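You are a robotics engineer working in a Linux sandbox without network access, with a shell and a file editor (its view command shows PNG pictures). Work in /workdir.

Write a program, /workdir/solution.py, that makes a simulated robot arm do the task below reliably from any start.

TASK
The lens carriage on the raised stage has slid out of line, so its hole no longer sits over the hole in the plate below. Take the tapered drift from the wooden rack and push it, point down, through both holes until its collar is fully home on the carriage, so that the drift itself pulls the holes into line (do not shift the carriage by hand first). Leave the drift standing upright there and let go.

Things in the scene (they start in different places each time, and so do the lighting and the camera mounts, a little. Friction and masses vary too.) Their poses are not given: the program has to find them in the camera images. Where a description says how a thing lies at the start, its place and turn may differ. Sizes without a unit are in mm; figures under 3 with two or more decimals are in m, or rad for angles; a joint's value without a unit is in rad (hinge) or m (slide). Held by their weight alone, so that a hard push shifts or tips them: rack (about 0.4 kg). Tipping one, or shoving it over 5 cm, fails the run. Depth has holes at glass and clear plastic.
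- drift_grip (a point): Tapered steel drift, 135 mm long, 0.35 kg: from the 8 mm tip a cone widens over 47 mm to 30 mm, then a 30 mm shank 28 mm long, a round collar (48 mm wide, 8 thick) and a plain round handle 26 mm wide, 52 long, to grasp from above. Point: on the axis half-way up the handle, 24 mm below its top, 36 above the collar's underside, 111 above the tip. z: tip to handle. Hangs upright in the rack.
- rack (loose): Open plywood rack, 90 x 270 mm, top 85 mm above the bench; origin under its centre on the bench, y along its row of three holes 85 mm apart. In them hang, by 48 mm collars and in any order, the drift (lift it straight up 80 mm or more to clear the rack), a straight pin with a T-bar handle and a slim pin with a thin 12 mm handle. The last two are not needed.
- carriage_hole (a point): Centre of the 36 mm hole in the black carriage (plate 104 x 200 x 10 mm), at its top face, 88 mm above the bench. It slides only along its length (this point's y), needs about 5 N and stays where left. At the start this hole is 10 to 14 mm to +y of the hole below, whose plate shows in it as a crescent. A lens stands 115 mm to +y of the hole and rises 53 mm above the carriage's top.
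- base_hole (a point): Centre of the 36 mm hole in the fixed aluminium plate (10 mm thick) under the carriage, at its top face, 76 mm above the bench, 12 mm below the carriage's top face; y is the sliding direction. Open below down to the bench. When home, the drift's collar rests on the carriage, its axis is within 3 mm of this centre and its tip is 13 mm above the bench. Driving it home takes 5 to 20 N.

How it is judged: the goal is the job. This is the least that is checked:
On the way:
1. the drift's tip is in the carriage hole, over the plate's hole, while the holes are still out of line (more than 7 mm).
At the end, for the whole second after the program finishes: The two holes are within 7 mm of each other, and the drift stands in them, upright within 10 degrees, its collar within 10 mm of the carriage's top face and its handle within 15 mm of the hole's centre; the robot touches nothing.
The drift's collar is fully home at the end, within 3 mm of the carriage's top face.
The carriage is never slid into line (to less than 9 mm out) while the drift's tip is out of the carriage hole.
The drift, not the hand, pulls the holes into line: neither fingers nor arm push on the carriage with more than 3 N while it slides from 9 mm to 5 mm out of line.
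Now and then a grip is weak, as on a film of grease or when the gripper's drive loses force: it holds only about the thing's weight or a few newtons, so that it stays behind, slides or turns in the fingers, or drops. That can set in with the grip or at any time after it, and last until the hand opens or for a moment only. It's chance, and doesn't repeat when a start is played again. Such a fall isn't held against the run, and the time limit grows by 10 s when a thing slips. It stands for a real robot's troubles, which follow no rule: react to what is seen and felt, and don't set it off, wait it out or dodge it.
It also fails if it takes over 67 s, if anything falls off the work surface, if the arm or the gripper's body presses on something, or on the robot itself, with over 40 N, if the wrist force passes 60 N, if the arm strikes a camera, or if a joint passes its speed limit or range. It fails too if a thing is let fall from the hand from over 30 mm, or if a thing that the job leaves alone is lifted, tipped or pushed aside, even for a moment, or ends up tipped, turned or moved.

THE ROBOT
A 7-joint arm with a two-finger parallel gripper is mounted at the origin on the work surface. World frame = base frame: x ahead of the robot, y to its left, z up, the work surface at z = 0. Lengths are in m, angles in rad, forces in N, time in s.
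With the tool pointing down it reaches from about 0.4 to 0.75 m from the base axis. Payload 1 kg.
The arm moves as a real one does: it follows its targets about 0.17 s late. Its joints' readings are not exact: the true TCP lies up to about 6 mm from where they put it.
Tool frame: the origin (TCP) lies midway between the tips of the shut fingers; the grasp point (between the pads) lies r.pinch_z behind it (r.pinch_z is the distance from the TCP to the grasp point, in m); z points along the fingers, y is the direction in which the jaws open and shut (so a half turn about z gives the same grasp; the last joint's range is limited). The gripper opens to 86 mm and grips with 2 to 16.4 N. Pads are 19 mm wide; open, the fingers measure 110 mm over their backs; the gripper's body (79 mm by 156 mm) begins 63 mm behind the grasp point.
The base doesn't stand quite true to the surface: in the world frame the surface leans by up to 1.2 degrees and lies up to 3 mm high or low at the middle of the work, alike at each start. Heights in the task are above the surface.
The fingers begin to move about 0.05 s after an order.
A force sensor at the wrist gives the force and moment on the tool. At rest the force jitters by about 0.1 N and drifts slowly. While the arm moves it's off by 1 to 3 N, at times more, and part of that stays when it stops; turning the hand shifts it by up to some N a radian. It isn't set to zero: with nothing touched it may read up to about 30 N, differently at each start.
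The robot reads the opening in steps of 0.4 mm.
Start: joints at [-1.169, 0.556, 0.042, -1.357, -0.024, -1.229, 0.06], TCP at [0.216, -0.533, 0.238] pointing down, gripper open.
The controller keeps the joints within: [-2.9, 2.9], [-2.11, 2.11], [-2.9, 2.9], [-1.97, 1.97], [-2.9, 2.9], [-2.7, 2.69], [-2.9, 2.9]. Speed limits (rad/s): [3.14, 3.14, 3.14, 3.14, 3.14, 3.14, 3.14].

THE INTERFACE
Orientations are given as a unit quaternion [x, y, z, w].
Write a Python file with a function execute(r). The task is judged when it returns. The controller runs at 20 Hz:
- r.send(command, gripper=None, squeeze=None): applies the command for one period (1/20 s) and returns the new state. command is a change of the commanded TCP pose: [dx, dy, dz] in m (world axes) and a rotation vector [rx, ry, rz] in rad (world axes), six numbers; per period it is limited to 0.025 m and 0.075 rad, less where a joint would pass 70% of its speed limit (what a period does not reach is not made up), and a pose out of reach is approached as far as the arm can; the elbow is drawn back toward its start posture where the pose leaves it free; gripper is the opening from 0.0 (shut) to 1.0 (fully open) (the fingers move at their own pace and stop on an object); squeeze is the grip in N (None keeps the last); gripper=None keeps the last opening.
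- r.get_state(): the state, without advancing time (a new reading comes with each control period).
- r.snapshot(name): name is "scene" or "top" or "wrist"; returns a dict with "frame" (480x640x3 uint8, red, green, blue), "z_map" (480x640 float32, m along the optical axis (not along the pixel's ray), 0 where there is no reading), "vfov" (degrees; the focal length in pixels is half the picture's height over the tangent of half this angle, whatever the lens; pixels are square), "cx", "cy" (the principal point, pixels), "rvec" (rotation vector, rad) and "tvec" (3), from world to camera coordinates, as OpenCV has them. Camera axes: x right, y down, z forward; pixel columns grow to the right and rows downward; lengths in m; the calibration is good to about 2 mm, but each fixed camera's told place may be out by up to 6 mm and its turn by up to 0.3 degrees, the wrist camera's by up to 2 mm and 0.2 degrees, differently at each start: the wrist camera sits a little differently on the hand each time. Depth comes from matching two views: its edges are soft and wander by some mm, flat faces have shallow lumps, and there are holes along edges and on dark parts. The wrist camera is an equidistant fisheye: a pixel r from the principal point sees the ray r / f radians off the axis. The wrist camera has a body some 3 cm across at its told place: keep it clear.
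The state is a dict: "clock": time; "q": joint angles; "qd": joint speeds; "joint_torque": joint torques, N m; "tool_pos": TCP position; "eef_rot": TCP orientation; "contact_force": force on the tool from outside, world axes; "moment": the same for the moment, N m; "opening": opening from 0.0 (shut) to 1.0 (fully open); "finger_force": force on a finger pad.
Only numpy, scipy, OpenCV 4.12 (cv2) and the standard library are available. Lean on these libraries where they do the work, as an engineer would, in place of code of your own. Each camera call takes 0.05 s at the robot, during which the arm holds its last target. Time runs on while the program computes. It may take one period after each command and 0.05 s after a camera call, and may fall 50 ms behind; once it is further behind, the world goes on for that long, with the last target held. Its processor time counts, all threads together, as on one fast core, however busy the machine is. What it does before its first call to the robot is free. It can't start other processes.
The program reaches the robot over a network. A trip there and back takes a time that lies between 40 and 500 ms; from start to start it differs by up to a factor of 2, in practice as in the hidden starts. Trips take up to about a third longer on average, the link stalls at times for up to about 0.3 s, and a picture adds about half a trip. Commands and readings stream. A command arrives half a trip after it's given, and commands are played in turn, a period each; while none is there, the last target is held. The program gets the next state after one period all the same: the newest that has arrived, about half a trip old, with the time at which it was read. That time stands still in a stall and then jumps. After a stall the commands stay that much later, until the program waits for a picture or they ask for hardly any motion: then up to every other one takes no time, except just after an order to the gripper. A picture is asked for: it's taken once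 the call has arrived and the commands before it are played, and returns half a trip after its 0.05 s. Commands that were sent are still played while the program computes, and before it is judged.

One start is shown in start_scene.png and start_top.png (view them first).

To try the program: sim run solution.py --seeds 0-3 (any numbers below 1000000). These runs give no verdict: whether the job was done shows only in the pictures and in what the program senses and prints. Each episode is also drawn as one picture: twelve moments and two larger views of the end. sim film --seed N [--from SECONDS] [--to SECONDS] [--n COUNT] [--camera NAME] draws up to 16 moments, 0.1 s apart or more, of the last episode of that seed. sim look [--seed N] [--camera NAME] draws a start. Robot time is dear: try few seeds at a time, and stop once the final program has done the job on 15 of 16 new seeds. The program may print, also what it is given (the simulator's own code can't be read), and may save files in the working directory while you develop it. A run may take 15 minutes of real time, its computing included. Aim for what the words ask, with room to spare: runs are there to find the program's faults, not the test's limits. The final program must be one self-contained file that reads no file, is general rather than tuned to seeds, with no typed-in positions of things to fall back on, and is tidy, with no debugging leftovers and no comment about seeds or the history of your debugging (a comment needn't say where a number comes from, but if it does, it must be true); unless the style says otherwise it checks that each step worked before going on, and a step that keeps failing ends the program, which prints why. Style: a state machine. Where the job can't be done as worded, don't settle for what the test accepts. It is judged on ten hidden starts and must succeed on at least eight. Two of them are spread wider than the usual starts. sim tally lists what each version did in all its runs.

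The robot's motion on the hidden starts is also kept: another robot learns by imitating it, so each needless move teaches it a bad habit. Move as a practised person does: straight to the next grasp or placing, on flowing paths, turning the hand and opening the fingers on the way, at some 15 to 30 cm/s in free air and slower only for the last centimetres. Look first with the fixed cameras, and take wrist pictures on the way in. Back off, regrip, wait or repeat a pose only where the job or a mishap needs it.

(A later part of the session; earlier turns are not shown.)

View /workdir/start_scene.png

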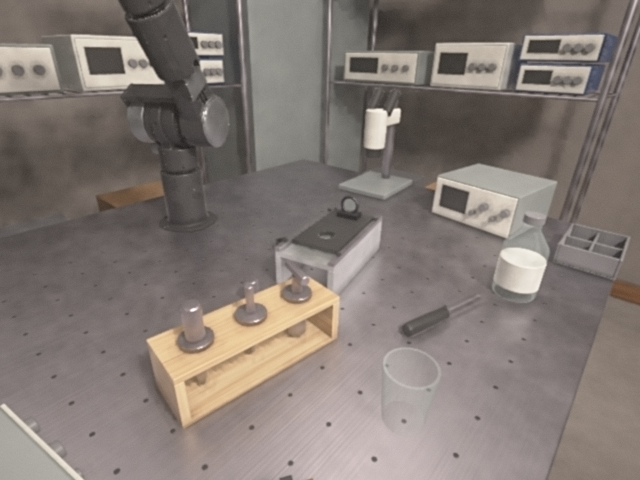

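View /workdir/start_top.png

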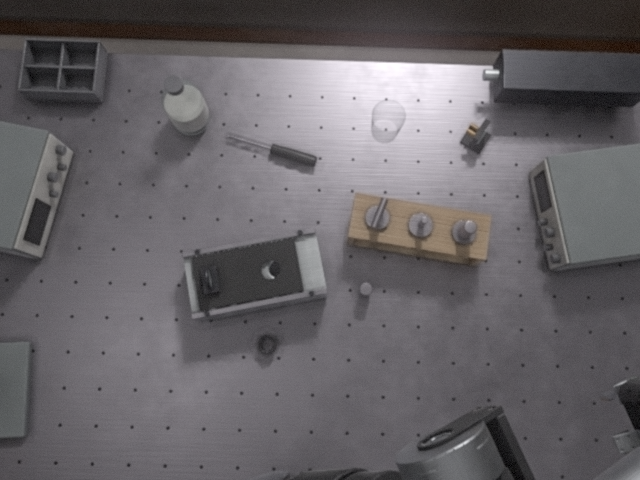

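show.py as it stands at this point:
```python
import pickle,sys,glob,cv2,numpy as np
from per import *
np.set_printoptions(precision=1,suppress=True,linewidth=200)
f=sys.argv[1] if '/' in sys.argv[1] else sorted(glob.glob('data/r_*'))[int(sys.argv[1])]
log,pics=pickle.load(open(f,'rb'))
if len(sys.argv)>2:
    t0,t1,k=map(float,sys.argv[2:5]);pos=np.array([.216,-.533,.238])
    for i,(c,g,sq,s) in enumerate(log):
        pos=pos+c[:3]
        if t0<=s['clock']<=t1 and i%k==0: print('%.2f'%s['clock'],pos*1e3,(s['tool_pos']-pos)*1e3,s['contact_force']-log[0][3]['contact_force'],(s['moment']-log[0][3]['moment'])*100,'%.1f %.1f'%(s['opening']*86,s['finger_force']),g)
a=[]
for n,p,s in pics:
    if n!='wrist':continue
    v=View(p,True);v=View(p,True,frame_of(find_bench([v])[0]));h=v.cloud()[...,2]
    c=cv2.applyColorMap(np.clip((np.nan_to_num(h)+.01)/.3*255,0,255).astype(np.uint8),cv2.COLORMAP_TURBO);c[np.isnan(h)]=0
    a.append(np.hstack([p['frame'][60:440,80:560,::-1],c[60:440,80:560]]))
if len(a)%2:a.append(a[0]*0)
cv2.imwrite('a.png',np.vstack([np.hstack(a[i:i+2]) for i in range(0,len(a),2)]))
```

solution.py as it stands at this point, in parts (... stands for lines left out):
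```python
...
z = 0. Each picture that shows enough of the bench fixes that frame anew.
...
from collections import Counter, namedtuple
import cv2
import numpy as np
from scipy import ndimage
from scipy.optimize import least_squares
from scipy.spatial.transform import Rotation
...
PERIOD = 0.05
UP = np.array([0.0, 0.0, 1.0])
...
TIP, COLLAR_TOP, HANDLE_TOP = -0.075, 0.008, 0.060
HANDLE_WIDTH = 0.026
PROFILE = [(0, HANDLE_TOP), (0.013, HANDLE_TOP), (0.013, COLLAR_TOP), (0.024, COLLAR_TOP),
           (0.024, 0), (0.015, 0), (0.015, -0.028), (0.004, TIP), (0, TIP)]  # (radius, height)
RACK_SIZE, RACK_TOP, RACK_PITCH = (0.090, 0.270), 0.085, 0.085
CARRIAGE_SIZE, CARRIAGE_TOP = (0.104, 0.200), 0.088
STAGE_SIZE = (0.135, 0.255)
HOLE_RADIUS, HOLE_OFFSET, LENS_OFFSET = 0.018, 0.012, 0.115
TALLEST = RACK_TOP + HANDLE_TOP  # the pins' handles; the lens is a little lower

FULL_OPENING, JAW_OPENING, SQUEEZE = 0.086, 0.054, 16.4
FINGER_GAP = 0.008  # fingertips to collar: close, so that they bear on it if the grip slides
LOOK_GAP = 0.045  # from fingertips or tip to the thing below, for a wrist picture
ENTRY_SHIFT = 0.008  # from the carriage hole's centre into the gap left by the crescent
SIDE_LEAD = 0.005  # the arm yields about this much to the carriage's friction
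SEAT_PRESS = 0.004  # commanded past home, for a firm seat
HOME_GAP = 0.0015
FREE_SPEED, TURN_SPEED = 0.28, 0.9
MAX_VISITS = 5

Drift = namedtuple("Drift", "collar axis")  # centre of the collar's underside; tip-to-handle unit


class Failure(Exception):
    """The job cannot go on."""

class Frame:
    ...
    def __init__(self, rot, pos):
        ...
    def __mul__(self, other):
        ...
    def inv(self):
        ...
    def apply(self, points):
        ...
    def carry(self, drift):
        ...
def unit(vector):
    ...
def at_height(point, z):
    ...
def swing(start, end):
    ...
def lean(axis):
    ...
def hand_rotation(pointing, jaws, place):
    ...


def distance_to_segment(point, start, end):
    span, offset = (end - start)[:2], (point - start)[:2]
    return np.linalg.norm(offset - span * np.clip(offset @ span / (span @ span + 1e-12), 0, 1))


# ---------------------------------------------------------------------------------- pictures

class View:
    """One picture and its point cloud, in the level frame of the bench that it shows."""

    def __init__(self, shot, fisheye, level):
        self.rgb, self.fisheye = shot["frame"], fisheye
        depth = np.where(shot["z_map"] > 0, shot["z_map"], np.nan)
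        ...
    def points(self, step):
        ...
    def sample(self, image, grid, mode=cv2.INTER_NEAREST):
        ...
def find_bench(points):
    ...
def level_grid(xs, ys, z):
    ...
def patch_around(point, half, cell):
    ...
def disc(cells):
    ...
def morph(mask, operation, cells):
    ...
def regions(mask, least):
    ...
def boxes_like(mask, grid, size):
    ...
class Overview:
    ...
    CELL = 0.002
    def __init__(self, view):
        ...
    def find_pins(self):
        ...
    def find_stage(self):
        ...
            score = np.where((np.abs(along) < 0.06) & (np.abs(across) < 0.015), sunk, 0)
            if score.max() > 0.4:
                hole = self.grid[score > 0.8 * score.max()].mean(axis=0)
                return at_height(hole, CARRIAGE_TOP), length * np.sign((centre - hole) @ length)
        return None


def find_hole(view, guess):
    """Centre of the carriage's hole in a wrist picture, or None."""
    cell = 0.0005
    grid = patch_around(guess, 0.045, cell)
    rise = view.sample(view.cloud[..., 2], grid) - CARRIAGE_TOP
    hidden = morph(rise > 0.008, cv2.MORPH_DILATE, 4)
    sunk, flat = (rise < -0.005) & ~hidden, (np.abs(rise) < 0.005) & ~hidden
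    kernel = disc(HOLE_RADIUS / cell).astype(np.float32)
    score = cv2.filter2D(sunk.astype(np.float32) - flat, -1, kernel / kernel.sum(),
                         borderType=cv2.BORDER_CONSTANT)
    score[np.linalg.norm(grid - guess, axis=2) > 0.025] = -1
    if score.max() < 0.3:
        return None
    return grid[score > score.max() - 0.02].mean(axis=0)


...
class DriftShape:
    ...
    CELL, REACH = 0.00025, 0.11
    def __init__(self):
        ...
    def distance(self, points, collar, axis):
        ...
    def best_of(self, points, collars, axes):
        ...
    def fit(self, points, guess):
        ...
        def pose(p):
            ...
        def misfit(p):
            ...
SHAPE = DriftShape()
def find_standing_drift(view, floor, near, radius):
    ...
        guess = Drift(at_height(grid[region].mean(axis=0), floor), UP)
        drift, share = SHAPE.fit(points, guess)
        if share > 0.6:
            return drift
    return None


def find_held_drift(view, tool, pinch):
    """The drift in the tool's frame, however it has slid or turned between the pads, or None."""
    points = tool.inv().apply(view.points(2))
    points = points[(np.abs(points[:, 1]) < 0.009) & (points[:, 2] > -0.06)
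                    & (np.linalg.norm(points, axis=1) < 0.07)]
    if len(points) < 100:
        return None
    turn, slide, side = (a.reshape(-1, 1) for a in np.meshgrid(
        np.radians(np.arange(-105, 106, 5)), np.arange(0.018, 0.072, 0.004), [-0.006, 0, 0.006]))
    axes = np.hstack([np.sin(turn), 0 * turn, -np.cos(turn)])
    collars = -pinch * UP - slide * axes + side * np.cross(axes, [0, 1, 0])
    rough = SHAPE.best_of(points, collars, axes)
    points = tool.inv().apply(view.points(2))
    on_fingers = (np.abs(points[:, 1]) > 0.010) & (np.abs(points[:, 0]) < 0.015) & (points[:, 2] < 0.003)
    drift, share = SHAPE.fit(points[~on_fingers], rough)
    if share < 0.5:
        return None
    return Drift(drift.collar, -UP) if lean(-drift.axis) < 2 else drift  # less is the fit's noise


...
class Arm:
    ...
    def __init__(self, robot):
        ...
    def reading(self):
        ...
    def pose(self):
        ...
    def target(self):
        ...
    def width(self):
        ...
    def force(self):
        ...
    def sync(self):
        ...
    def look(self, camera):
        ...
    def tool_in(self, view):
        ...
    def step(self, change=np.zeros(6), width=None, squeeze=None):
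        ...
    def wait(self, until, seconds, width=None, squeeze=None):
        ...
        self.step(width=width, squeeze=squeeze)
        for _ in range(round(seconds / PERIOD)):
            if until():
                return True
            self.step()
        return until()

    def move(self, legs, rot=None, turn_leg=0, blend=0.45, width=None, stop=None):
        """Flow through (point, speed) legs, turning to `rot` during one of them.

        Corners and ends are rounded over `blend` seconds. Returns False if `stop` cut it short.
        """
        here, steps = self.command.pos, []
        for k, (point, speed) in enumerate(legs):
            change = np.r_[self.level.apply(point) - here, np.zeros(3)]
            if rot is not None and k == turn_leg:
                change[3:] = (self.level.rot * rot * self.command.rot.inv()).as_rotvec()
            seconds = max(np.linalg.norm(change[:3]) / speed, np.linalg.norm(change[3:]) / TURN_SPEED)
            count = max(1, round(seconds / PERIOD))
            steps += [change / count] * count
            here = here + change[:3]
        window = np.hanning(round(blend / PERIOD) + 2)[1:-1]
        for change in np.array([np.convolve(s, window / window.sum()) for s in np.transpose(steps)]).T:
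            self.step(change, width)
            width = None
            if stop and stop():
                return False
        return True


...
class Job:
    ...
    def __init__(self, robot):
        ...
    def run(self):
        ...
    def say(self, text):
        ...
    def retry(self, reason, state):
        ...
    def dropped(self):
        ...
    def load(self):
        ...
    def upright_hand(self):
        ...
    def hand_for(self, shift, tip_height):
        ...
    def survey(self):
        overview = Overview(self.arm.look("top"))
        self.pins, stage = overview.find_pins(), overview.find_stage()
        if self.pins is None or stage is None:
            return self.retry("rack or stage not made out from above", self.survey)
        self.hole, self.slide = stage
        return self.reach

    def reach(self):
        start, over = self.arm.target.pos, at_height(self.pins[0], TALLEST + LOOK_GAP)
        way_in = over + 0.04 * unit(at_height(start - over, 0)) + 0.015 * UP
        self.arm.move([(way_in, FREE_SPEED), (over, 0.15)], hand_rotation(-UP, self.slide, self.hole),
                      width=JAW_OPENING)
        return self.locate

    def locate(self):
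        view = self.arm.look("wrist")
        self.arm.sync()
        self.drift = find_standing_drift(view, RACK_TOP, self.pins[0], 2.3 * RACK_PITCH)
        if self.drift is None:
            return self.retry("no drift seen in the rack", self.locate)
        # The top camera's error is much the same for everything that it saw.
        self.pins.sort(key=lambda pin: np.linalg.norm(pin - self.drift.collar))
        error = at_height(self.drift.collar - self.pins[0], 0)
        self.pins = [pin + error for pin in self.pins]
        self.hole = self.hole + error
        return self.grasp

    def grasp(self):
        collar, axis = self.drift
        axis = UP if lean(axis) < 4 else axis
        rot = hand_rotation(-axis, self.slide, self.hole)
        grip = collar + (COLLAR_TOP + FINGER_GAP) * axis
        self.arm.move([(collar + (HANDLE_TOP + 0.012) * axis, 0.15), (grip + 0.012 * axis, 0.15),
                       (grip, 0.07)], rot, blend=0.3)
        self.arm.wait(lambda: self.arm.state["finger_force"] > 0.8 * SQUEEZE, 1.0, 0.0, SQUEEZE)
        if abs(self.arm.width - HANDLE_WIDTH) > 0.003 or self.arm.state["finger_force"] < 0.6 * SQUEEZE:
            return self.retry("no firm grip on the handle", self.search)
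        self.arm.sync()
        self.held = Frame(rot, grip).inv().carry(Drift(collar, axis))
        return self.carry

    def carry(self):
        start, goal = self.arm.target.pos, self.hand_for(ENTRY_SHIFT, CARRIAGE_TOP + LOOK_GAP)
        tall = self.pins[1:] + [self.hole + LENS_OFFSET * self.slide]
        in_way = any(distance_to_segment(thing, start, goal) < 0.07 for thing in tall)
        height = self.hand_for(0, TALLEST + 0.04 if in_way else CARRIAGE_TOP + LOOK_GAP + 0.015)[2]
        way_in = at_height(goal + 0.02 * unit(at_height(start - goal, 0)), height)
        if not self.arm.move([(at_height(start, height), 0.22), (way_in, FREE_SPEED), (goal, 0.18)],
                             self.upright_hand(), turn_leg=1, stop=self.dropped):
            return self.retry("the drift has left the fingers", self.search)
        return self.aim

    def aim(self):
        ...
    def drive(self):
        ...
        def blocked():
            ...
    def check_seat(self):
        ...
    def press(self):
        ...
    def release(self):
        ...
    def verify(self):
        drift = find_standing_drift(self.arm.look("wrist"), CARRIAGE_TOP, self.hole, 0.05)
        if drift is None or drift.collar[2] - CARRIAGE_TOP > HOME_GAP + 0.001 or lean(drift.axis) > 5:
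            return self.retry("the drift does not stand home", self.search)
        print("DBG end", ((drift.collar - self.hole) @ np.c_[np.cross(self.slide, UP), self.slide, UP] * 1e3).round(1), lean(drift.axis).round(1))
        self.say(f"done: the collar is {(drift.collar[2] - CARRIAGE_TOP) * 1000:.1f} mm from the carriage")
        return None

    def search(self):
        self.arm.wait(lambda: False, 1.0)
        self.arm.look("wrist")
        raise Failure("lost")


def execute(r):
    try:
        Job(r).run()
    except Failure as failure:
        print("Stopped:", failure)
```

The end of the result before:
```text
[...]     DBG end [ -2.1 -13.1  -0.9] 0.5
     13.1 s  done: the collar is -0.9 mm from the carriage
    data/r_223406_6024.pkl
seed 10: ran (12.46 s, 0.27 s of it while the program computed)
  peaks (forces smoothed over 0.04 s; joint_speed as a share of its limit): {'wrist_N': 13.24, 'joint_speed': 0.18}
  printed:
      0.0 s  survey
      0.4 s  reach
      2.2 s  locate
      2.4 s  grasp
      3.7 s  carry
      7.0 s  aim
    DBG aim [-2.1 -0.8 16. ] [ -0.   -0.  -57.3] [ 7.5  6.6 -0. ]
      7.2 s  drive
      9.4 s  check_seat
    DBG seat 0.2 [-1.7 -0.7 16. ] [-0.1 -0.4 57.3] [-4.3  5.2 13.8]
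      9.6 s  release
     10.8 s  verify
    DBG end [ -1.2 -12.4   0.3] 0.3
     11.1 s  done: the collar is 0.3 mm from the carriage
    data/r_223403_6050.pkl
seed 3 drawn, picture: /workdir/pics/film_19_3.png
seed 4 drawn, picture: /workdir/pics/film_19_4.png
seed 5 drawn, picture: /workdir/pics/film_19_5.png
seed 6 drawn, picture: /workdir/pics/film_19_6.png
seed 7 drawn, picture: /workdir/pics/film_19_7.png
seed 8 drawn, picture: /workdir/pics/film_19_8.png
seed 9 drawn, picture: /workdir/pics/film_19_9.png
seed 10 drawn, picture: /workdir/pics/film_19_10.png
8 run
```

```bash
cd /workdir; python3 show.py data/r_223405_5984.pkl 3.5 13 2; python3 show.py data/r_223380_4968.pkl 3.4 5.6 1;python3 show.py data/r_223380_4968.pkl 9 11.5 1
```

View /workdir/pics/film_19_7.png

```text
3.55 [421.2 223.  198. ] [-19.1 -67.2  11.7] [-0.5  1.6 -0.2] [ 5.1  1.2 -4.2] 54.1 0.0 None
3.65 [424.7 235.9 193.4] [-15.6 -54.8  14.6] [-0.3  0.8 -0.5] [ 5.9  0.7 -4.3] 54.1 0.0 None
3.75 [427.1 244.8 189.9] [-12.3 -42.   15.2] [-0.8  0.5  0.9] [ 7.3  0.8 -3.7] 54.1 0.0 None
3.85 [428.2 248.8 188.3] [ -8.4 -28.7  12.6] [-0.7 -0.   1. ] [ 6.4  0.8 -3.8] 54.1 0.0 None
3.95 [428.4 249.5 188. ] [ -4.9 -15.7   7.3] [-0.5 -0.4  0.3] [ 7.2  0.7 -3.5] 54.1 0.0 None
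4.36 [429.1 249.8 185.8] [-1.  -1.1  3. ] [-0.6 -0.   0.1] [ 4.8  1.4 -3.4] 54.1 0.0 None
4.46 [432.6 251.1 175.9] [-4.4 -2.1 12.8] [-0.4  0.  -0. ] [ 4.1  1.2 -2.8] 54.1 0.0 None
4.56 [437.2 252.9 160.8] [-9.2 -3.5 27.3] [-0.6 -0.1  0.6] [ 3.7  1.5 -3.6] 54.1 0.0 None
4.66 [439.2 253.6 145.8] [-9.7 -1.6 38.2] [-0.9  0.4  0.1] [ 6.9  3.9 -3.1] 54.1 0.0 None
4.76 [439.2 253.6 131.1] [-5.5  0.1 42.4] [-1.1  0.5  0.2] [ 4.1  3.7 -3.4] 54.1 0.0 None
4.86 [439.1 253.5 117.4] [ 0.5  1.5 43.1] [-0.1  0.6 -0.3] [ 6.5 -4.1 -4. ] 54.1 0.0 None
4.96 [439.  253.5 107.1] [ 1.4  1.6 38.2] [-0.7  0.4  0.8] [ 4.8  1.1 -3.2] 54.1 0.0 None
5.06 [439.  253.5 101.9] [ 2.   1.6 29. ] [-0.9  0.4 -0.3] [ 4.1 -0.3 -2.9] 54.1 0.0 None
5.16 [439.  253.5 100.8] [ 1.8  1.6 17.3] [-0.4 -0.1 -0.9] [ 5.2 -0.5 -3. ] 54.1 0.0 None
5.26 [439.  253.5 100.8] [0.8 1.  7.9] [-0.3  0.1  0.2] [ 4.5  0.8 -2.4] 54.1 0.0 None
5.36 [439.  253.5 100.8] [0.4 0.5 3.2] [-0.4 -0.3 -0.5] [ 4.   0.6 -3.3] 53.4 0.0 None
5.46 [439.  253.5 100.8] [0.5 0.5 1.7] [-0.1  0.3  0.1] [ 4.9  0.1 -3.8] 40.1 0.0 None
5.56 [439.  253.5 100.8] [ 0.3 -0.   1.4] [-0.9  0.2 -0.9] [-3.4  6.5 -2.4] 25.6 16.4 None
5.66 [439.  253.5 101.9] [ 0.3 -0.   0.2] [-1.1 -0.1  2.4] [-8.  11.  -3.1] 25.6 16.4 None
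5.76 [439.  253.5 108.7] [ 0.2 -0.1 -6.6] [-1.1 -0.5  4. ] [-15.2  13.8  -4.2] 25.6 16.4 None
5.86 [439.1 253.6 123.8] [  0.1  -0.1 -21.8] [-1.2 -0.7  4.9] [-19.6  15.2  -4.6] 25.6 16.4 None
5.96 [439.3 253.7 144.6] [ -0.1  -0.2 -42.5] [ 1.3 -0.1  1.3] [ -2.3 -28.6  -2.9] 25.6 16.4 None
6.06 [439.5 253.8 166.5] [ -8.1  -2.7 -61. ] [-2.1 -0.  -6.3] [-1.8  7.1 -1.7] 25.6 16.4 None
6.16 [439.6 253.8 188.4] [ -5.5  -2.2 -65.8] [ 0.4  0.4 -3.2] [ 4.  -9.2 -2.9] 25.6 16.4 None
6.26 [439.8 253.9 210.3] [ -5.   -1.3 -67.8] [-0.9  1.1 -2.6] [ 6.7  0.4 -3. ] 25.6 16.4 None
6.36 [440.  254.  232.2] [ -4.9  -1.6 -68.7] [-1.   0.7 -2.5] [ 3.1 -1.9 -3.6] 25.6 16.4 None
6.46 [440.5 252.7 253. ] [ -5.    0.3 -67.7] [-0.1  0.2 -3.5] [ 5.2 -0.9 -2.6] 25.6 16.4 None
6.56 [442.7 244.4 268.1] [ -7.1   8.9 -61.1] [-0.9  0.7 -2.8] [ 4.2 -0.2 -3.3] 25.6 16.4 None
6.66 [447.3 225.9 274.9] [-11.2  27.3 -46.5] [ 0.   0.1 -1.8] [ 6.7  0.2 -2.2] 25.6 16.4 None
6.76 [453.6 200.4 276.2] [-16.3  50.5 -28.5] [-0.6 -0.  -2.6] [13.9  2.6 -2.8] 25.6 16.4 None
6.86 [460.2 173.5 276.2] [-20.1  67.7 -15.1] [-0.1  0.6 -2. ] [13.2  2.4 -3.6] 25.6 16.4 None
6.96 [466.8 146.5 276.3] [-21.8  78.   -7.8] [-2.2  0.6 -2.2] [12.4  4.3 -3.9] 25.6 16.4 None
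7.06 [473.4 119.6 276.4] [-19.4  82.   -3.1] [-1.7  1.  -1.6] [11.8 -6.3 -3.8] 25.6 16.4 None
7.16 [480.   92.7 276.4] [-18.9  81.2  -1.7] [-1.1 -0.1 -3.1] [-1.4  1.3 -2.4] 25.6 16.4 None
7.26 [486.7  65.8 276.5] [-19.3  81.8  -1.7] [-0.2  0.3 -2.8] [ 5.5  0.8 -3.3] 25.6 16.4 None
7.36 [493.3  38.8 276.6] [-19.1  81.8  -1.5] [ 0.7  1.3 -3.3] [ 5.7 -2.7 -2.7] 25.6 16.4 None
7.46 [499.9  11.9 276.6] [-20.4  81.5  -1.2] [-0.6 -0.1 -3.4] [ 5.  -0.3 -3. ] 25.6 16.4 None
7.56 [506.5 -15.  276.7] [-22.1  81.2  -0.4] [-0.6  0.4 -2.6] [ 4.1  8.6 -2.4] 25.6 16.4 None
7.66 [513.2 -41.9 276.8] [-21.3  81.6   0.2] [ 0.1  1.4 -3.5] [ 5.  -3.1 -2.7] 25.6 16.4 None
7.76 [519.8 -68.9 276.8] [-21.6  81.9   0. ] [-0.3  0.6 -3.7] [ 3.7  1.6 -2.6] 25.6 16.4 None
7.86 [526.4 -95.8 276.9] [-21.4  81.9   0. ] [ 0.3  0.8 -2.5] [ 6.4 -1.1 -2.5] 25.6 16.4 None
7.96 [ 533.  -122.7  277. ] [-21.6  80.8   0.1] [-0.2 -0.2 -2.5] [ 4.7 -0.8 -3.2] 25.6 16.4 None
8.06 [ 539.7 -149.6  277. ] [-22.1  79.1   0.3] [-1.9  0.3 -2.1] [-0.4  2.1 -3.4] 25.6 16.4 None
8.16 [ 546.3 -176.6  277.1] [-22.1  79.5   0.2] [-0.8  0.6 -3.7] [ 2.7  0.5 -3.2] 25.6 16.4 None
8.26 [ 552.9 -203.5  277.2] [-21.8  81.   -0.1] [-0.2 -0.3 -2.1] [ 6.9  0.2 -3.7] 25.6 16.4 None
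8.36 [ 559.5 -230.4  277.2] [-21.7  80.9  -0.2] [ 0.5 -0.2 -4.9] [ 4.1 -0.5 -3.1] 25.6 16.4 None
8.46 [ 566.1 -257.3  277.3] [-21.6  81.   -0.3] [-0.2  1.1 -3.5] [ 3.9  0.2 -2.7] 25.6 16.4 None
8.56 [ 572.5 -283.2  276.4] [-21.1  80.1   0.4] [-0.1  1.4 -3.7] [ 4.1 -0.9 -3. ] 25.6 16.4 None
8.66 [ 577.5 -303.8  271.1] [-19.4  73.8   5.7] [ 0.2  0.8 -3. ] [ 4.   0.2 -3. ] 25.6 16.4 None
8.76 [ 580.6 -316.6  259.2] [-15.6  59.9  17.2] [-0.6 -0.7 -2.4] [ 1.6 -1.4 -2.5] 25.6 16.4 None
8.86 [ 582.2 -323.9  243.7] [-11.4  42.   30.1] [ 0.1 -0.2 -2.3] [-2.9 -2.5 -2.9] 25.6 16.4 None
8.96 [ 583.2 -328.4  231.8] [-8.4 26.6 34.9] [ 0.2 -0.  -2.1] [-6.9 -3.1 -3.2] 25.6 16.4 None
9.06 [ 583.7 -330.5  226.4] [-7.  16.5 28.3] [-1.   0.3 -3.2] [-0.8  8.  -3.1] 25.6 16.4 None
9.16 [ 583.8 -330.8  225.5] [-3.6  9.7 16. ] [ 0.9  0.  -4.1] [ 1.3 -1.5 -2.6] 25.6 16.4 None
9.51 [ 583.1 -330.9  222.9] [1.6 0.8 5.1] [-0.6  0.3 -2.8] [ 5.3  1.6 -2.9] 25.6 16.4 None
9.61 [ 580.6 -331.4  213.2] [ 3.8  1.2 14. ] [-0.7  0.8 -2.8] [ 5.6  0.3 -3.3] 25.6 16.4 None
9.71 [ 577.7 -331.9  201. ] [ 6.5  1.3 25.3] [-0.8  0.6 -2.5] [ 4.7  1.2 -3.1] 25.6 16.4 None
9.81 [ 576.1 -332.3  190.6] [ 7.7  0.8 31.2] [ 0.  -0.4 -2.3] [ 0.6 -7.7 -3.1] 25.6 16.4 None
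9.91 [ 575.8 -332.4  182.1] [ 3.7  1.4 28.3] [-0.1  0.1 -2.8] [ 4.2  0.6 -2.6] 25.6 16.4 None
10.01 [ 575.7 -333.1  174.8] [ 1.3  1.5 23.1] [-0.3  1.1 -3.3] [ 1.6 -3.5 -1.3] 25.6 16.4 None
10.11 [ 575.5 -334.3  168.7] [ 0.8  1.8 21.4] [-0.7  0.4 -3.2] [-0.1 -3.8 -1.8] 25.6 16.4 None
10.21 [ 575.2 -335.6  162.8] [ 1.2  2.6 20. ] [-0.7  0.3 -3.4] [-0.9 -8.9 -1.9] 25.6 16.4 None
10.31 [ 575.  -336.8  156.8] [ 0.9  3.7 18.5] [-0.7  0.8 -3.4] [ 1.9 -7.9 -2.4] 25.6 16.4 None
10.41 [ 574.7 -338.1  150.8] [ 0.8  3.6 18.3] [-0.9  0.  -2.5] [ 1.3 -7.3 -1.1] 25.6 16.4 None
10.51 [ 574.5 -339.3  144.8] [ 0.8  4.  18.2] [-0.6  0.7 -2.3] [ 25.2 -10.8  -3.8] 25.6 16.4 None
10.61 [ 574.3 -340.6  138.8] [ 1.4  5.9 17.9] [-0.3  2.  -1.4] [52.4 -9.4 -5.8] 25.6 16.4 None
10.71 [ 574.1 -341.6  132.8] [ 2.   7.2 17.8] [-1.   4.2 -0.9] [ 94.9 -16.   -8.7] 26.0 16.4 None
10.81 [ 574.  -341.9  126.5] [ 2.4  7.3 18.2] [-0.4  5.7 -0.1] [134.8 -21.3 -12.2] 26.3 16.5 None
10.91 [ 573.9 -342.   120.2] [ 2.2  6.2 18.5] [ 0.   6.  -0.2] [130.8 -18.7 -12.2] 26.3 16.4 None
11.01 [ 573.9 -342.   114.6] [ 1.5  4.4 17.4] [ 1.   5.4 -2. ] [115.1 -23.6 -11.6] 26.3 16.3 None
11.11 [ 573.8 -342.1  111. ] [ 1.2  4.1 14.6] [ 0.2  5.5 -2.8] [114.8 -19.5 -11.9] 26.0 16.4 None
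11.21 [ 573.8 -342.1  108.1] [ 1.   4.  11.3] [-0.6  5.3 -1.7] [113.6 -16.9 -11.7] 26.0 16.4 None
11.31 [ 573.8 -342.1  105.4] [0.8 3.8 8.9] [-0.2  4.7 -1.9] [109.2 -15.7 -11.9] 26.0 16.4 None
11.41 [ 573.8 -342.2  104. ] [0.6 3.7 6.6] [-0.1  4.9 -2.3] [107.8 -12.5 -11.9] 26.0 16.4 None
11.76 [ 574.5 -340.7  104.8] [1.1 1.4 2.2] [-0.3  6.   4.9] [123.1   3.3 -13.2] 25.6 16.4 None
11.86 [ 575.2 -339.3  105.8] [ 0.5 -0.   1.1] [-0.3  6.2  4.9] [123.6   3.4 -12.8] 25.6 16.4 0.627906976744186
11.96 [ 575.2 -339.3  105.8] [ 0.5 -0.   1. ] [-0.4  6.1  4.8] [119.9   5.6 -12.1] 25.6 16.4 None
12.06 [ 575.2 -339.3  105.8] [ 0.3 -2.3  0.5] [ 0.1  1.8 -0.5] [29.9 -6.7 -5.2] 32.1 0.8 None
12.16 [ 575.2 -339.3  107.5] [-2.2 -6.  -1.1] [-0.7 -0.2  0.2] [-1.6  1.  -1.1] 48.0 0.0 None
12.26 [ 575.3 -339.2  116.2] [ -0.8  -3.3 -10.3] [-0.   0.5  0. ] [ 4.3 -4.8 -2.3] 53.4 0.0 None
12.36 [ 575.4 -339.   131.9] [ -0.6  -2.  -26.5] [-0.1 -0.  -0.2] [ 2.  -4.4 -1.8] 53.8 0.0 None
12.46 [ 575.6 -338.8  149.3] [ -3.5  -1.2 -43.3] [-0.6 -0.6 -0.4] [-2.6 -4.9 -1.7] 54.1 0.0 None
12.56 [ 575.7 -338.6  166.4] [ -4.3   2.5 -52.6] [-1.   0.2 -1.9] [ 5.2 -2.7 -1.2] 54.1 0.0 None
12.66 [ 575.8 -338.5  179.1] [ -1.4   0.9 -46.4] [-0.4  1.2 -0.7] [ 1.3 -4.3 -1.4] 54.1 0.0 None
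12.76 [ 575.9 -338.4  183.8] [ -0.9   0.1 -33.2] [-0.4  0.1  0. ] [ 1.2 -2.8 -2.2] 54.1 0.0 None
3.42 [520.5 150.  196.2] [-19.4 -40.9  14.6] [-1.1  0.9  0.2] [ 6.5 -1.9 -3.4] 54.1 0.0 None
3.48 [522.1 153.6 194.7] [-17.  -35.4  14.4] [-0.2  1.   0.3] [ 5.7 -2.7 -3.2] 54.1 0.0 None
3.52 [523.2 156.  193.6] [-14.7 -29.8  13.4] [-0.6  0.8 -0.5] [ 5.2 -0.8 -4.1] 54.1 0.0 None
3.58 [523.8 157.4 193.1] [-11.8 -23.8  11.7] [-1.2  0.7  0.3] [ 3.9 -0.1 -3.8] 54.1 0.0 None
3.62 [524.  157.9 192.8] [ -8.9 -17.1   9.3] [ 0.1 -0.2 -0.5] [ 4.9 -2.9 -3.8] 54.1 0.0 None
3.67 [524.  158.  192.8] [ -6.8 -10.5   6.6] [-0.4  0.4 -0.4] [ 5.4 -1.8 -3.4] 54.1 0.0 None
3.93 [524.1 158.1 192.4] [-0.7 -1.4  1.5] [-0.2  0.4 -0.2] [ 3.  -2.2 -3. ] 54.1 0.0 None
3.98 [524.5 158.5 190.6] [-0.7 -1.6  3.1] [-0.3  0.2 -0.3] [ 4.1 -1.6 -4. ] 54.1 0.0 None
4.03 [525.3 159.5 186.8] [-1.3 -2.4  6.9] [-0.2  0.3 -0.3] [ 3.8 -1.  -3.7] 54.1 0.0 None
4.08 [526.5 160.9 180.9] [-2.4 -3.6 12.8] [-0.5  0.5 -0.2] [ 4.1 -0.5 -3.5] 54.1 0.0 None
4.13 [528.  162.6 173.7] [-3.9 -5.4 19.7] [-0.3  0.2 -0.2] [ 2.8 -0.4 -3.8] 54.1 0.0 None
4.18 [529.5 164.4 166. ] [-5.5 -7.  26.5] [-0.4  0.3 -0.2] [ 1.9  1.3 -3. ] 54.1 0.0 None
4.23 [530.7 165.8 158.5] [-6.1 -7.7 31.9] [-0.   0.2  0.1] [ 2.8  0.9 -4.1] 54.1 0.0 None
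4.28 [531.4 166.7 151. ] [-5.6 -7.4 35.7] [0.1 0.1 0.4] [ 2.6 -1.1 -3.8] 54.1 0.0 None
4.33 [531.8 167.1 143.6] [-4.7 -6.2 37.8] [-0.8 -1.  -0.6] [ 1.5  0.3 -3.9] 54.1 0.0 None
4.38 [531.8 167.2 136.2] [-3.1 -4.5 38.9] [-0.8 -0.3 -0.1] [ 3.6 -0.2 -3.9] 54.1 0.0 None
4.43 [531.8 167.1 128.9] [-1.2 -2.7 39.6] [-0.7  0.3  0.3] [ 3.4 -0.9 -3.8] 54.1 0.0 None
4.48 [531.7 167.1 121.7] [ 0.9 -1.1 40. ] [-0.1  1.   0.3] [ 3.7 -3.4 -4. ] 54.1 0.0 None
4.53 [531.7 167.1 115.2] [ 1.9 -0.  39.4] [-0.5  1.  -0.5] [ 4.1 -3.5 -3.7] 54.1 0.0 None
4.58 [531.6 167.1 109.5] [ 1.9  0.4 37.5] [-0.2  0.5  0.3] [ 2.   0.1 -3.7] 54.1 0.0 None
4.63 [531.6 167.  104.9] [ 2.   0.8 34.5] [-1.   0.9 -0.3] [ 4.3 -1.4 -3.4] 54.1 0.0 None
4.68 [531.6 167.  101.7] [ 2.2  0.9 30.6] [-0.   0.  -0.1] [ 2.2 -1.6 -3.2] 54.1 0.0 None
4.73 [531.6 167.   99.7] [ 2.2  1.  25.6] [ 0.   0.6 -0.8] [ 3.2 -1.5 -3.1] 54.1 0.0 None
4.78 [531.6 167.   98.8] [ 2.  1. 20.] [-0.2 -0.3 -0.5] [ 3.7 -2.9 -4.1] 54.1 0.0 None
4.83 [531.6 167.   98.6] [ 1.4  0.8 14.4] [-0.5  1.2 -1.4] [ 3.  -1.6 -3.1] 54.1 0.0 None
4.88 [531.6 167.   98.6] [0.8 0.6 9.7] [-0.4  0.9 -0.9] [ 2.6 -1.3 -3.9] 54.1 0.0 0.0
4.93 [531.6 167.   98.6] [0.5 0.5 6.2] [-0.3  0.3 -1.2] [ 2.6 -0.8 -4.2] 54.1 0.0 None
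4.98 [531.6 167.   98.6] [0.4 0.4 3.9] [-0.7  0.3 -1. ] [ 2.8 -1.4 -4. ] 54.1 0.0 None
5.03 [531.6 167.   98.6] [0.3 0.3 2.5] [-0.1  0.2 -1. ] [ 2.2 -0.9 -3.5] 50.9 0.0 None
5.08 [531.6 167.   98.6] [0.4 0.3 1.9] [ 0.1 -0.1 -0.4] [ 2.8 -1.6 -3.9] 44.0 0.0 None
5.13 [531.6 167.   98.6] [0.3 0.3 1.5] [ 0.2  0.1 -0.4] [ 3.  -2.3 -4.5] 35.7 0.0 None
5.18 [531.6 167.   98.6] [-0.  -0.2  1.2] [ 0.  -1.7  0.6] [-24.3  -5.5  -5.2] 26.7 0.5 None
5.23 [531.6 167.   98.6] [-0.1 -0.3  1.1] [-0.3  0.5  1.2] [ 8.   1.9 -1.7] 25.6 16.4 None
5.28 [531.6 167.   98.8] [-0.  -0.3  0.9] [0.3 0.1 1.9] [-3.2 -6.7 -2.3] 25.6 16.4 None
5.33 [531.6 167.   99.7] [-0.1 -0.3 -0.1] [0.6 0.5 3.2] [  2.1 -10.1  -4.2] 25.6 16.4 None
5.38 [531.6 167.  102.1] [-0.1 -0.3 -2.4] [1.  0.5 4.1] [  4.7 -18.   -4.8] 25.6 16.4 None
5.43 [531.6 167.  106.5] [-0.1 -0.3 -6.8] [1.1 0.4 4.4] [  3.  -24.4  -4.3] 25.6 16.4 None
5.48 [531.7 167.1 113.1] [ -0.1  -0.3 -13.4] [0.9 0.2 4.2] [  0.2 -18.9  -4. ] 25.6 16.4 None
5.53 [531.7 167.1 121.6] [ -0.2  -0.3 -21.9] [1.3 0.2 1.8] [ -5.6 -24.9  -3.4] 25.6 16.4 None
5.58 [531.8 167.1 131.6] [ -1.2  -0.4 -31.8] [ 1.2  0.4 -0.6] [  2.9 -21.8  -3.7] 25.6 16.4 None
9.00 [ 587.7 -225.4  163.3] [ 0.2  2.8 19.2] [ 0.2 -0.7 -3.4] [-1.3 -0.5 -4.1] 25.6 16.4 None
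9.05 [ 587.7 -226.   160.3] [ 0.1  3.  18.2] [-0.3  0.7 -3.7] [ 0.5 -0.8 -2.8] 25.6 16.4 None
9.10 [ 587.7 -226.6  157.3] [ 0.2  3.6 17.4] [ 0.4  0.5 -3.4] [ 3.4 -2.1 -3.4] 25.6 16.4 None
9.15 [ 587.7 -227.2  154.3] [ 0.3  4.1 16.9] [ 0.2  0.2 -3.3] [ 5.  -2.7 -3.4] 25.6 16.4 None
9.20 [ 587.7 -227.9  151.3] [ 0.3  4.2 16.6] [-0.4  0.3 -3.1] [ 3.6 -2.1 -3.7] 25.6 16.4 None
9.25 [ 587.7 -228.5  148.3] [ 0.3  4.  16.5] [-0.6  0.4 -2.8] [ 3.3 -2.9 -3.9] 25.6 16.4 None
9.30 [ 587.7 -229.1  145.3] [ 0.2  3.9 16.5] [-0.6  0.3 -2. ] [25.  -1.4 -3.9] 25.6 16.4 None
9.35 [ 587.7 -229.7  142.3] [-0.1  4.8 16.5] [-1.2  2.  -2.1] [55.   5.6 -4.8] 25.6 16.4 None
9.40 [ 587.7 -230.4  139.3] [ 0.2  6.1 16.3] [-1.   2.5 -1.8] [65.7 10.6 -5. ] 25.6 16.4 None
9.45 [ 587.7 -231.   136.4] [ 0.2  7.3 16.1] [-1.5  3.4 -1. ] [92.5 19.1 -5.8] 25.6 16.4 None
9.50 [ 587.8 -231.6  133.4] [-0.   8.2 16. ] [-1.   4.5  0.2] [131.7  26.1  -7.1] 25.6 16.5 None
9.55 [ 587.8 -232.2  130.3] [ 0.   8.9 15.9] [-1.8  5.4  0. ] [137.4  34.8  -7.7] 25.6 16.5 None
9.60 [ 587.8 -232.6  127.3] [-0.   8.8 15.9] [-2.   5.5  0. ] [134.3  38.1  -7.4] 25.6 16.5 None
9.65 [ 587.8 -232.8  124.2] [-0.3  7.9 16. ] [-2.2  5.5 -0.5] [133.9  38.5  -7.7] 25.6 16.5 None
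9.70 [ 587.7 -232.9  121. ] [-0.4  6.7 16.2] [-2.2  4.9 -0.4] [122.6  39.4  -7.7] 25.6 16.5 None
9.75 [ 587.7 -232.9  117.9] [-0.5  5.8 16.4] [-1.6  5.2 -0.1] [121.1  40.8  -7.4] 25.6 16.5 None
9.80 [ 587.7 -233.   114.7] [-0.6  5.2 16.4] [-2.3  5.  -1.4] [114.8  39.8  -6.7] 25.6 16.4 None
9.85 [ 587.7 -233.   111.7] [-0.8  4.9 15.9] [-1.7  4.6 -1.9] [117.1  34.3  -7.7] 25.6 16.4 None
9.90 [ 587.7 -233.   109.1] [-0.8  4.8 15.1] [-1.8  4.7 -1.7] [114.8  33.5  -7.9] 25.6 16.4 None
9.95 [ 587.6 -233.   107.1] [-0.8  4.7 14. ] [-1.9  5.  -1.6] [114.8  36.1  -7.8] 25.6 16.4 None
10.00 [ 587.6 -233.   105.5] [-0.8  4.7 12.6] [-2.1  5.1 -2.4] [114.   36.9  -7.1] 25.6 16.4 None
10.05 [ 587.6 -233.   104.1] [-0.9  4.6 10.8] [-2.   5.7 -2.5] [112.3  36.5  -6.9] 25.6 16.4 None
10.10 [ 587.6 -233.1  102.7] [-1.   4.5  9.3] [-1.7  5.7 -2.3] [115.9  34.5  -7.1] 25.6 16.4 None
10.15 [ 587.6 -233.1  101.2] [-1.1  4.5  8.2] [-2.1  5.2 -2.3] [111.8  35.1  -7.4] 25.6 16.4 None
10.20 [ 587.6 -233.1   99.9] [-1.1  4.6  7.3] [-2.3  5.3 -1.9] [113.3  35.7  -7.6] 25.6 16.4 None
10.25 [ 587.6 -233.1   99. ] [-1.1  4.6  6.5] [-2.   5.1 -2.1] [118.1  36.2  -8.8] 25.6 16.4 None
10.30 [ 587.6 -233.1   98.5] [-1.4  4.6  5.8] [-3.7  6.6  4.7] [136.4  61.4  -8.3] 25.6 16.4 None
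10.35 [ 587.6 -233.1   98.4] [-1.2  4.6  6. ] [-4.4  7.3  6.2] [145.9  74.9 -11.2] 25.6 16.4 None
10.66 [ 587.4 -232.3   99.2] [-1.   3.8  5. ] [-7.5 10.4 17. ] [199.4 141.4 -13.7] 25.6 16.4 None
10.71 [ 587.  -230.6  100.7] [-0.6  2.2  3.5] [-7.6 10.6 17.3] [201.2 141.9 -13.9] 25.6 16.4 None
10.76 [ 586.6 -229.   102.3] [-0.2  0.5  1.9] [-7.7 10.6 17.2] [201.5 142.4 -13.3] 25.6 16.4 None
10.81 [ 586.4 -228.2  103. ] [-0.  -0.3  1.1] [-7.6 10.7 17.5] [202.3 140.9 -14. ] 25.6 16.4 None
10.86 [ 586.4 -228.2  103. ] [-0.  -0.3  1.1] [-7.1 10.7 17.8] [202.8 134.7 -14.5] 25.6 16.4 0.627906976744186
10.91 [ 586.4 -228.2  103. ] [-0.1 -0.3  1.1] [-6.6 10.6 18.7] [202.9 124.9 -14.2] 25.6 16.4 None
10.96 [ 586.4 -228.2  103. ] [-0.1 -0.2  1.1] [-6.3 10.1 19.1] [190.8 116.2 -15.1] 25.6 16.4 None
11.01 [ 586.4 -228.2  103. ] [ 1.7 -1.1 -0.6] [-0.2  4.2  3.9] [75.3 17.1 -3.5] 28.9 1.9 None
11.06 [ 586.4 -228.2  103. ] [ 1.1 -3.7 -3.8] [ 0.9  0.8 -1.2] [  3.  -13.8  -4.3] 35.7 0.0 None
11.11 [ 586.4 -228.2  103.4] [-2.6 -6.4 -3.7] [-2.5 -0.2 -1.2] [-0.  14.8 -3.3] 44.0 0.0 None
11.16 [ 586.4 -228.2  104.8] [-0.9 -8.1 -3.1] [ 0.2 -1.   0.4] [-7.4 -5.8 -4. ] 50.5 0.0 None
11.21 [ 586.5 -228.1  108.1] [-1.  -5.7 -7.1] [0.1 0.9 0.1] [ 5.2 -1.7 -3.7] 52.7 0.0 None
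11.26 [ 586.5 -228.1  113.6] [ -1.8  -3.7 -13.5] [-0.6  0.9 -1.3] [ 8.4  0.8 -3.2] 53.4 0.0 None
11.31 [ 586.5 -228.   121. ] [ -1.5  -3.9 -20. ] [ 0.   0.4 -1.2] [ 3.9 -3.4 -3.9] 53.8 0.0 None
11.36 [ 586.6 -228.   129.5] [ -2.1  -4.5 -26.8] [-0.4  0.2 -0.3] [ 2.  -2.2 -4.2] 53.8 0.0 None
11.41 [ 586.7 -227.9  138.3] [ -3.2  -4.2 -33.8] [-0.1  0.1 -1. ] [-0.6 -2.2 -3.9] 54.1 0.0 None
11.46 [ 586.7 -227.8  147.1] [ -4.6  -2.7 -39.9] [-1.1  0.1 -1.4] [ 4.2 -1.5 -3.3] 54.1 0.0 None
```

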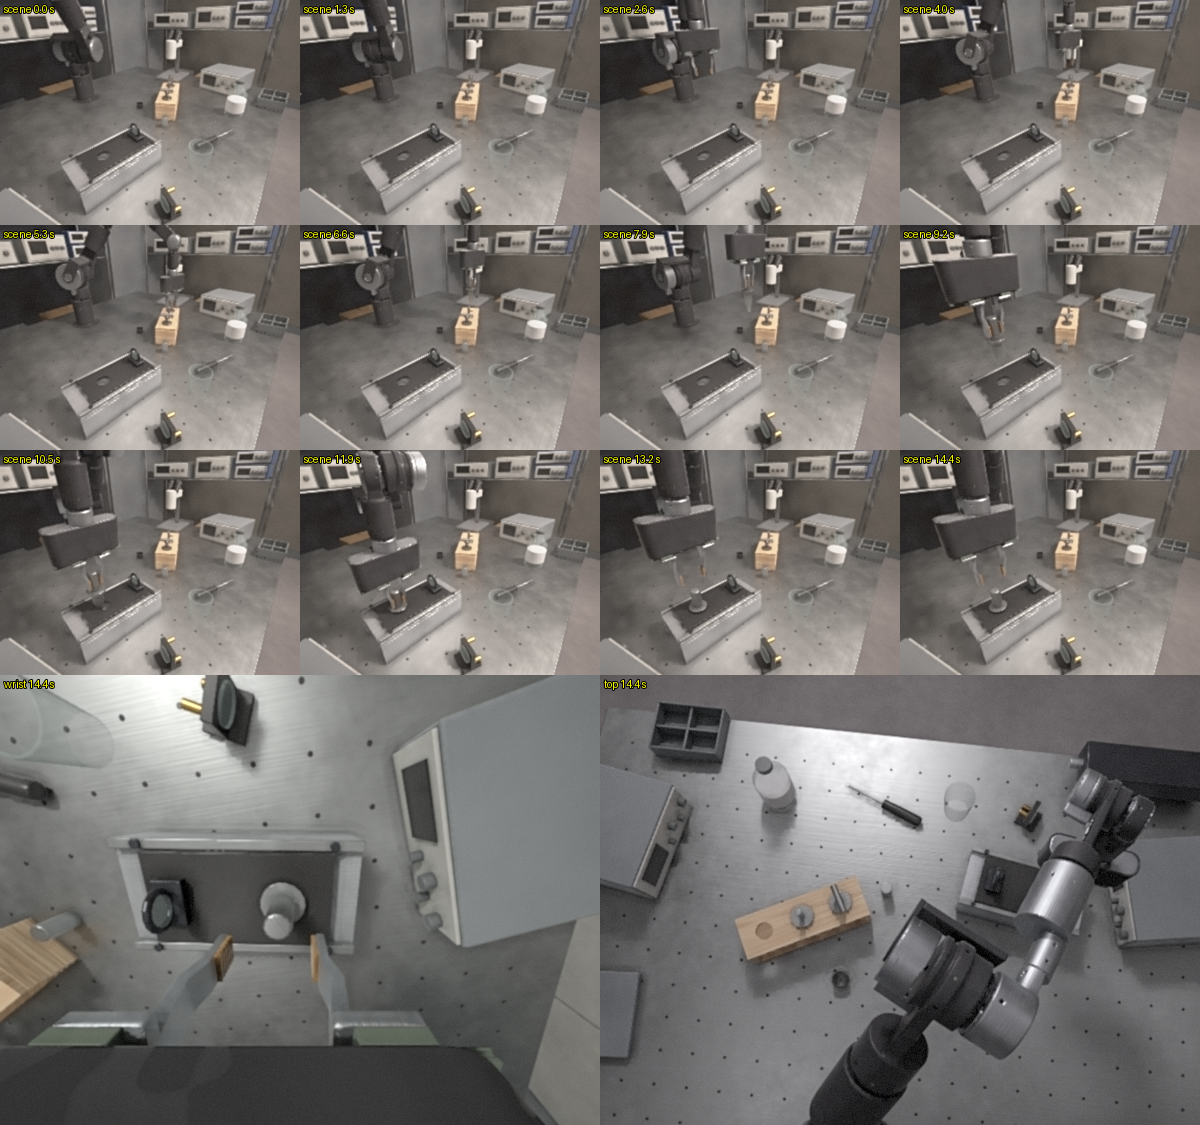

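```bash
cd /workdir; python3 - <<'E'
s=open('solution.py').read()
def rep(a,b):
    global s
    assert s.count(a)==1,a
    s=s.replace(a,b)
rep("SEAT_PRESS = 0.004","SEAT_PRESS = 0.0025")
rep("FREE_SPEED, TURN_SPEED = 0.28, 0.9\n","FREE_SPEED, TURN_SPEED = 0.28, 0.9\nINNER_REACH = 0.45  # nearer the base axis than this, the elbow comes close to its stop\n")
rep('''# ---------------------------------------------------------------------------------- pictures
''','''def way_across(start, end):
    """Legs along the straight line, bowed outward where it would pass too near the base."""
    points = np.linspace(start, end, 6)
    radius = np.linalg.norm(points[:, :2], axis=1, keepdims=True)
    points[1:-1, :2] *= np.maximum(1, INNER_REACH / radius[1:-1])
    return [(point, FREE_SPEED) for point in points[1:]]


# ---------------------------------------------------------------------------------- pictures
''')
a=s.index("    def move(self, legs");b=s.index("        window = np.hanning")
s=s[:a]+'''    def move(self, legs, rot=None, turning=slice(None), blend=0.45, width=None, stop=None):
        """Flow through (point, speed) legs, turning to `rot` during the `turning` ones.

        Corners and ends are rounded over `blend` seconds. Returns False if `stop` cut it short.
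        """
        points = np.array([self.command.pos] + [self.level.apply(point) for point, _ in legs])
        changes = np.c_[np.diff(points, axis=0), np.zeros((len(legs), 3))]
        seconds = np.linalg.norm(changes, axis=1) / [speed for _, speed in legs] + 1e-3
        if rot is not None:
            turn = (self.level.rot * rot * self.command.rot.inv()).as_rotvec()
            changes[turning, 3:] = np.outer(seconds[turning] / seconds[turning].sum(), turn)
            seconds = np.maximum(seconds, np.linalg.norm(changes[:, 3:], axis=1) / TURN_SPEED)
        times = np.r_[0, np.cumsum(seconds)]
        ticks = np.linspace(0, times[-1], int(times[-1] / PERIOD) + 2)
        steps = [np.diff(np.interp(ticks, times, np.r_[0, np.cumsum(c)])) for c in changes.T]
'''+s[b:]
rep("for s in np.transpose(steps)]","for s in steps]")
rep('''        self.arm.move([(way_in, FREE_SPEED), (over, 0.15)], hand_rotation(-UP, self.slide, self.hole),
                      width=JAW_OPENING)''','''        self.arm.move(way_across(start, way_in) + [(over, 0.15)],
                      hand_rotation(-UP, self.slide, self.hole), slice(-1), width=JAW_OPENING)''')
rep('''        if not self.arm.move([(at_height(start, height), 0.22), (way_in, FREE_SPEED), (goal, 0.18)],
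                             self.upright_hand(), turn_leg=1, stop=self.dropped):''','''        lifted = at_height(start, height)
        legs = [(lifted, 0.2)] + way_across(lifted, way_in) + [(goal, 0.18)]
        if not self.arm.move(legs, self.upright_hand(), slice(1, -1), stop=self.dropped):''')
rep('''                       (grip, 0.07)], rot, blend=0.3)''','''                       (grip, 0.07)], rot, slice(1), blend=0.3)''')
rep('''def find_held_drift(''','''def find_fallen_drift(view, points, before):
    """The drift in any pose, among the points that stand above the earlier relief; or None."""
    points = points[points[:, 2] > 0.006]
    fresh = points[points[:, 2] > before.height_at(points) + 0.010]
    cells = before.cells(fresh)
    mask = np.zeros(before.top.shape, bool)
    mask[cells] = True
    heading, rise, slide = (a.reshape(-1, 1) for a in np.meshgrid(
        np.radians(np.arange(0, 360, 12)), np.radians([-13, 0, 15, 35, 55, 70, 85]),
        np.arange(-0.03, 0.051, 0.01)))
    axes = np.hstack([np.cos(heading) * np.cos(rise), np.sin(heading) * np.cos(rise), np.sin(rise)])
    for region in sorted(regions(morph(mask, cv2.MORPH_CLOSE, 2), 25), key=np.sum, reverse=True)[:3]:
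        lump = fresh[region[cells]]
        middle = lump.mean(axis=0)
        middle += 0.011 * unit(middle - view.camera.pos)  # from the seen surface to the axis
        drift = SHAPE.best_of(lump, middle - slide * axes, axes)
        for subset in (lump, lump, points):
            drift, _ = SHAPE.fit(subset, drift)
        on_drift = np.abs(SHAPE.distance(lump, *drift)) < 0.002
        print("DBG lump", len(lump), on_drift.mean(), drift)
        if on_drift.mean() > 0.5 and on_drift.sum() > 100:
            return drift
    return None


def find_held_drift(''')
rep('''def find_hole(view''','''class Relief:
    """How high things stood on the bench at the start, grown a little to cover camera errors."""

    CELL, CORNER, SHAPE = 0.004, np.array([0.1, -0.7]), (225, 350)

    def __init__(self, points):
        top = np.zeros(self.SHAPE, np.float32)
        np.maximum.at(top, self.cells(points), points[:, 2])
        self.top = cv2.dilate(top, disc(2))

    def cells(self, points):
        index = ((points[:, :2] - self.CORNER) / self.CELL).astype(int)
        return tuple(np.clip(index, 0, np.array(self.SHAPE) - 1).T)

    def height_at(self, points):
        return self.top[self.cells(points)]


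def find_hole(view''')
rep("        self.hole, self.slide = stage\n","        self.hole, self.slide = stage\n        self.top_points = overview.view.points(1)\n")
rep("        self.hole = self.hole + error\n","        self.hole, self.top_points = self.hole + error, self.top_points + error\n")
a=s.index("    def search(self)");b=s.index("def execute")
s=s[:a]+'''    def search(self):
        here = self.arm.target.pos
        self.arm.move([(at_height(here, max(here[2], 0.24)), 0.2)], width=JAW_OPENING)
        for i in range(4):
            view = self.arm.look("wrist")
            points = view.points(2)
            points = points[self.arm.tool_in(view).inv().apply(points)[:, 2] > 0.02]
            d = find_fallen_drift(view, points, Relief(self.top_points))
            self.arm.wait(lambda: False, 0.3)
        self.arm.sync()
        rot = hand_rotation(-UP, np.cross(UP, d.axis), d.collar)
        grip = d.collar + 0.042 * d.axis - self.pinch * UP
        grip[2] = max(grip[2], 0.005)
        self.arm.move([(at_height(grip, 0.16), 0.2), (grip, 0.1)], rot, slice(1), width=0.05)
        self.arm.wait(lambda: self.arm.state["finger_force"] > 0.8 * SQUEEZE, 1.0, 0.0, SQUEEZE)
        self.arm.move([(at_height(grip, 0.14), 0.1)])
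        for sq in (16.4,10,8,6,5,4,3.5,3,2.5,2):
            self.arm.wait(lambda: False, 0.5, 0.0, sq)
            view = self.arm.look("wrist")
            h = find_held_drift(view, self.arm.tool_in(view), self.pinch)
            print(sq, self.arm.state["finger_force"], self.arm.width, h and (lean(-h.axis).round(1), (h.collar*1e3).round(1)))
            if self.dropped(): break
        raise Failure("lost")


'''+s[b:]
open('solution.py','w').write(s)
E
cat > hook_drop.py <<'E'

def _hook(s,c,g,sq):
    # open the fingers a little, once, when the hand is over the gap between rack and stage
    if not s.log: return c,g,sq
    st=s.log[-1][3];d=s.__dict__
    job=d.get('job')
    if st['finger_force']>10 and 'dropped' not in d and st['tool_pos'][2]>.2:
        d.setdefault('p0',st['tool_pos'][:2].copy())
        import sys
        f=sys._getframe()
        while f and not isinstance(f.f_locals.get('self'),Job): f=f.f_back
        j=f.f_locals['self'];p=st['tool_pos']+0;v=np.sum([l[0][:3] for l in s.log[-1:]],0)*20;p=p+v*.35
        rel=np.array([[a,b,0] for a in(-.03,0,.03) for b in(-.03,0,.03)])
        if Relief(j.top_points[::3]).height_at(p+rel).max()<.03 if len(s.log)%2==0 else False:
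            d['dropped']=len(s.log);print('INJECT drop',st['clock']);return c,.4,sq
    if d.get('dropped')==len(s.log)-4: return c,0.,sq
    return c,g,sq
E
cat solution.py hook_drop.py wrap.py > dev.py; sim run dev.py --seeds 6-7
```

```text
seed 6: ran (13.31 s, 0.27 s of it while the program computed)
  peaks (forces smoothed over 0.04 s; joint_speed as a share of its limit): {'wrist_N': 14.61, 'joint_speed': 0.21}
  printed:
      0.0 s  survey
      0.4 s  reach
      3.3 s  locate
      3.6 s  grasp
      4.9 s  carry
      7.8 s  aim
    DBG aim [-1.4  1.2 15.6] [ -0.   -0.  -57.3] [1.7 7.7 0. ]
      8.1 s  drive
     10.2 s  check_seat
    DBG seat -0.1 [-0.9  1.2 15.7] [ 0.1 -0.2 57.3] [-4.9  5.5 15. ]
     10.4 s  release
     11.7 s  verify
    DBG end [ -0.9 -13.3   0. ] 0.4
     11.9 s  done: the collar is 0.0 mm from the carriage
    data/r_223506_12345.pkl
seed 7: ran (26.52 s, 0.98 s of it while the program computed)
  peaks (forces smoothed over 0.04 s; joint_speed as a share of its limit): {'wrist_N': 5.63, 'joint_speed': 0.28}
  printed:
      0.0 s  survey
      0.4 s  reach
      4.1 s  locate
      4.4 s  grasp
      5.8 s  carry
    INJECT drop 7.8417
      8.4 s    the drift has left the fingers
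      8.4 s  search
    DBG lump 684 0.8874269005847953 Drift(collar=array([ 0.51062138, -0.06011904,  0.02173599]), axis=array([ 0.28299149, -0.92349573,  0.25898156]))
    DBG lump 191 0.09947643979057591 Drift(collar=array([ 0.50827879, -0.38222714,  0.05957224]), axis=array([-0.49236212, -0.75346598,  0.4357391 ]))
    DBG lump 694 0.8659942363112392 Drift(collar=array([ 0.5099163 , -0.06007821,  0.02196961]), axis=array([ 0.28219641, -0.92396227,  0.25818387]))
    DBG lump 680 0.8426470588235294 Drift(collar=array([ 0.51005759, -0.05975098,  0.0222667 ]), axis=array([ 0.28168186, -0.92655841,  0.24928868]))
    DBG lump 698 0.8452722063037249 Drift(collar=array([ 0.51016649, -0.05922895,  0.02208433]), axis=array([ 0.30128424, -0.91756946,  0.25941105]))
    16.4 16.396467983722687 0.025626069675005844 (np.float64(72.7), array([-40.5,   0.6,   2.3]))
    10 10.000171959400177 0.02598700023380874 (np.float64(25.9), array([-15.7,  -1. ,  30.4]))
    8 8.0001300573349 0.02598700023380874 (np.float64(26.0), array([-17.6,   1.9,  29.5]))
    6 6.000087708234787 0.02598700023380874 (np.float64(25.1), array([-15.3,  -1.2,  30.7]))
    5 4.999959692358971 0.02598700023380874 (np.float64(10.4), array([-4.7,  0.5, 34.8]))
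    4 3.9999112486839294 0.02598700023380874 (np.float64(10.6), array([-4.9,  0.2, 34.8]))
    3.5 3.5000791400671005 0.02598700023380874 (np.float64(10.5), array([-5.1, -0.1, 34.7]))
    3 3.0000074207782745 0.02598700023380874 (np.float64(7.1), array([-1.9, -0.1, 35.7]))
    2.5 2.499999850988388 0.02598700023380874 (np.float64(6.7), array([-1.6,  0.3, 35.7]))
    2 1.9999376311898232 0.02598700023380874 (np.float64(0.0), array([ 3.8,  0.3, 37.6]))
    Stopped: lost
    data/r_223525_12344.pkl
seed 6 drawn, picture: /workdir/pics/film_21_6.png
seed 7 drawn, picture: /workdir/pics/film_21_7.png
2 run
```

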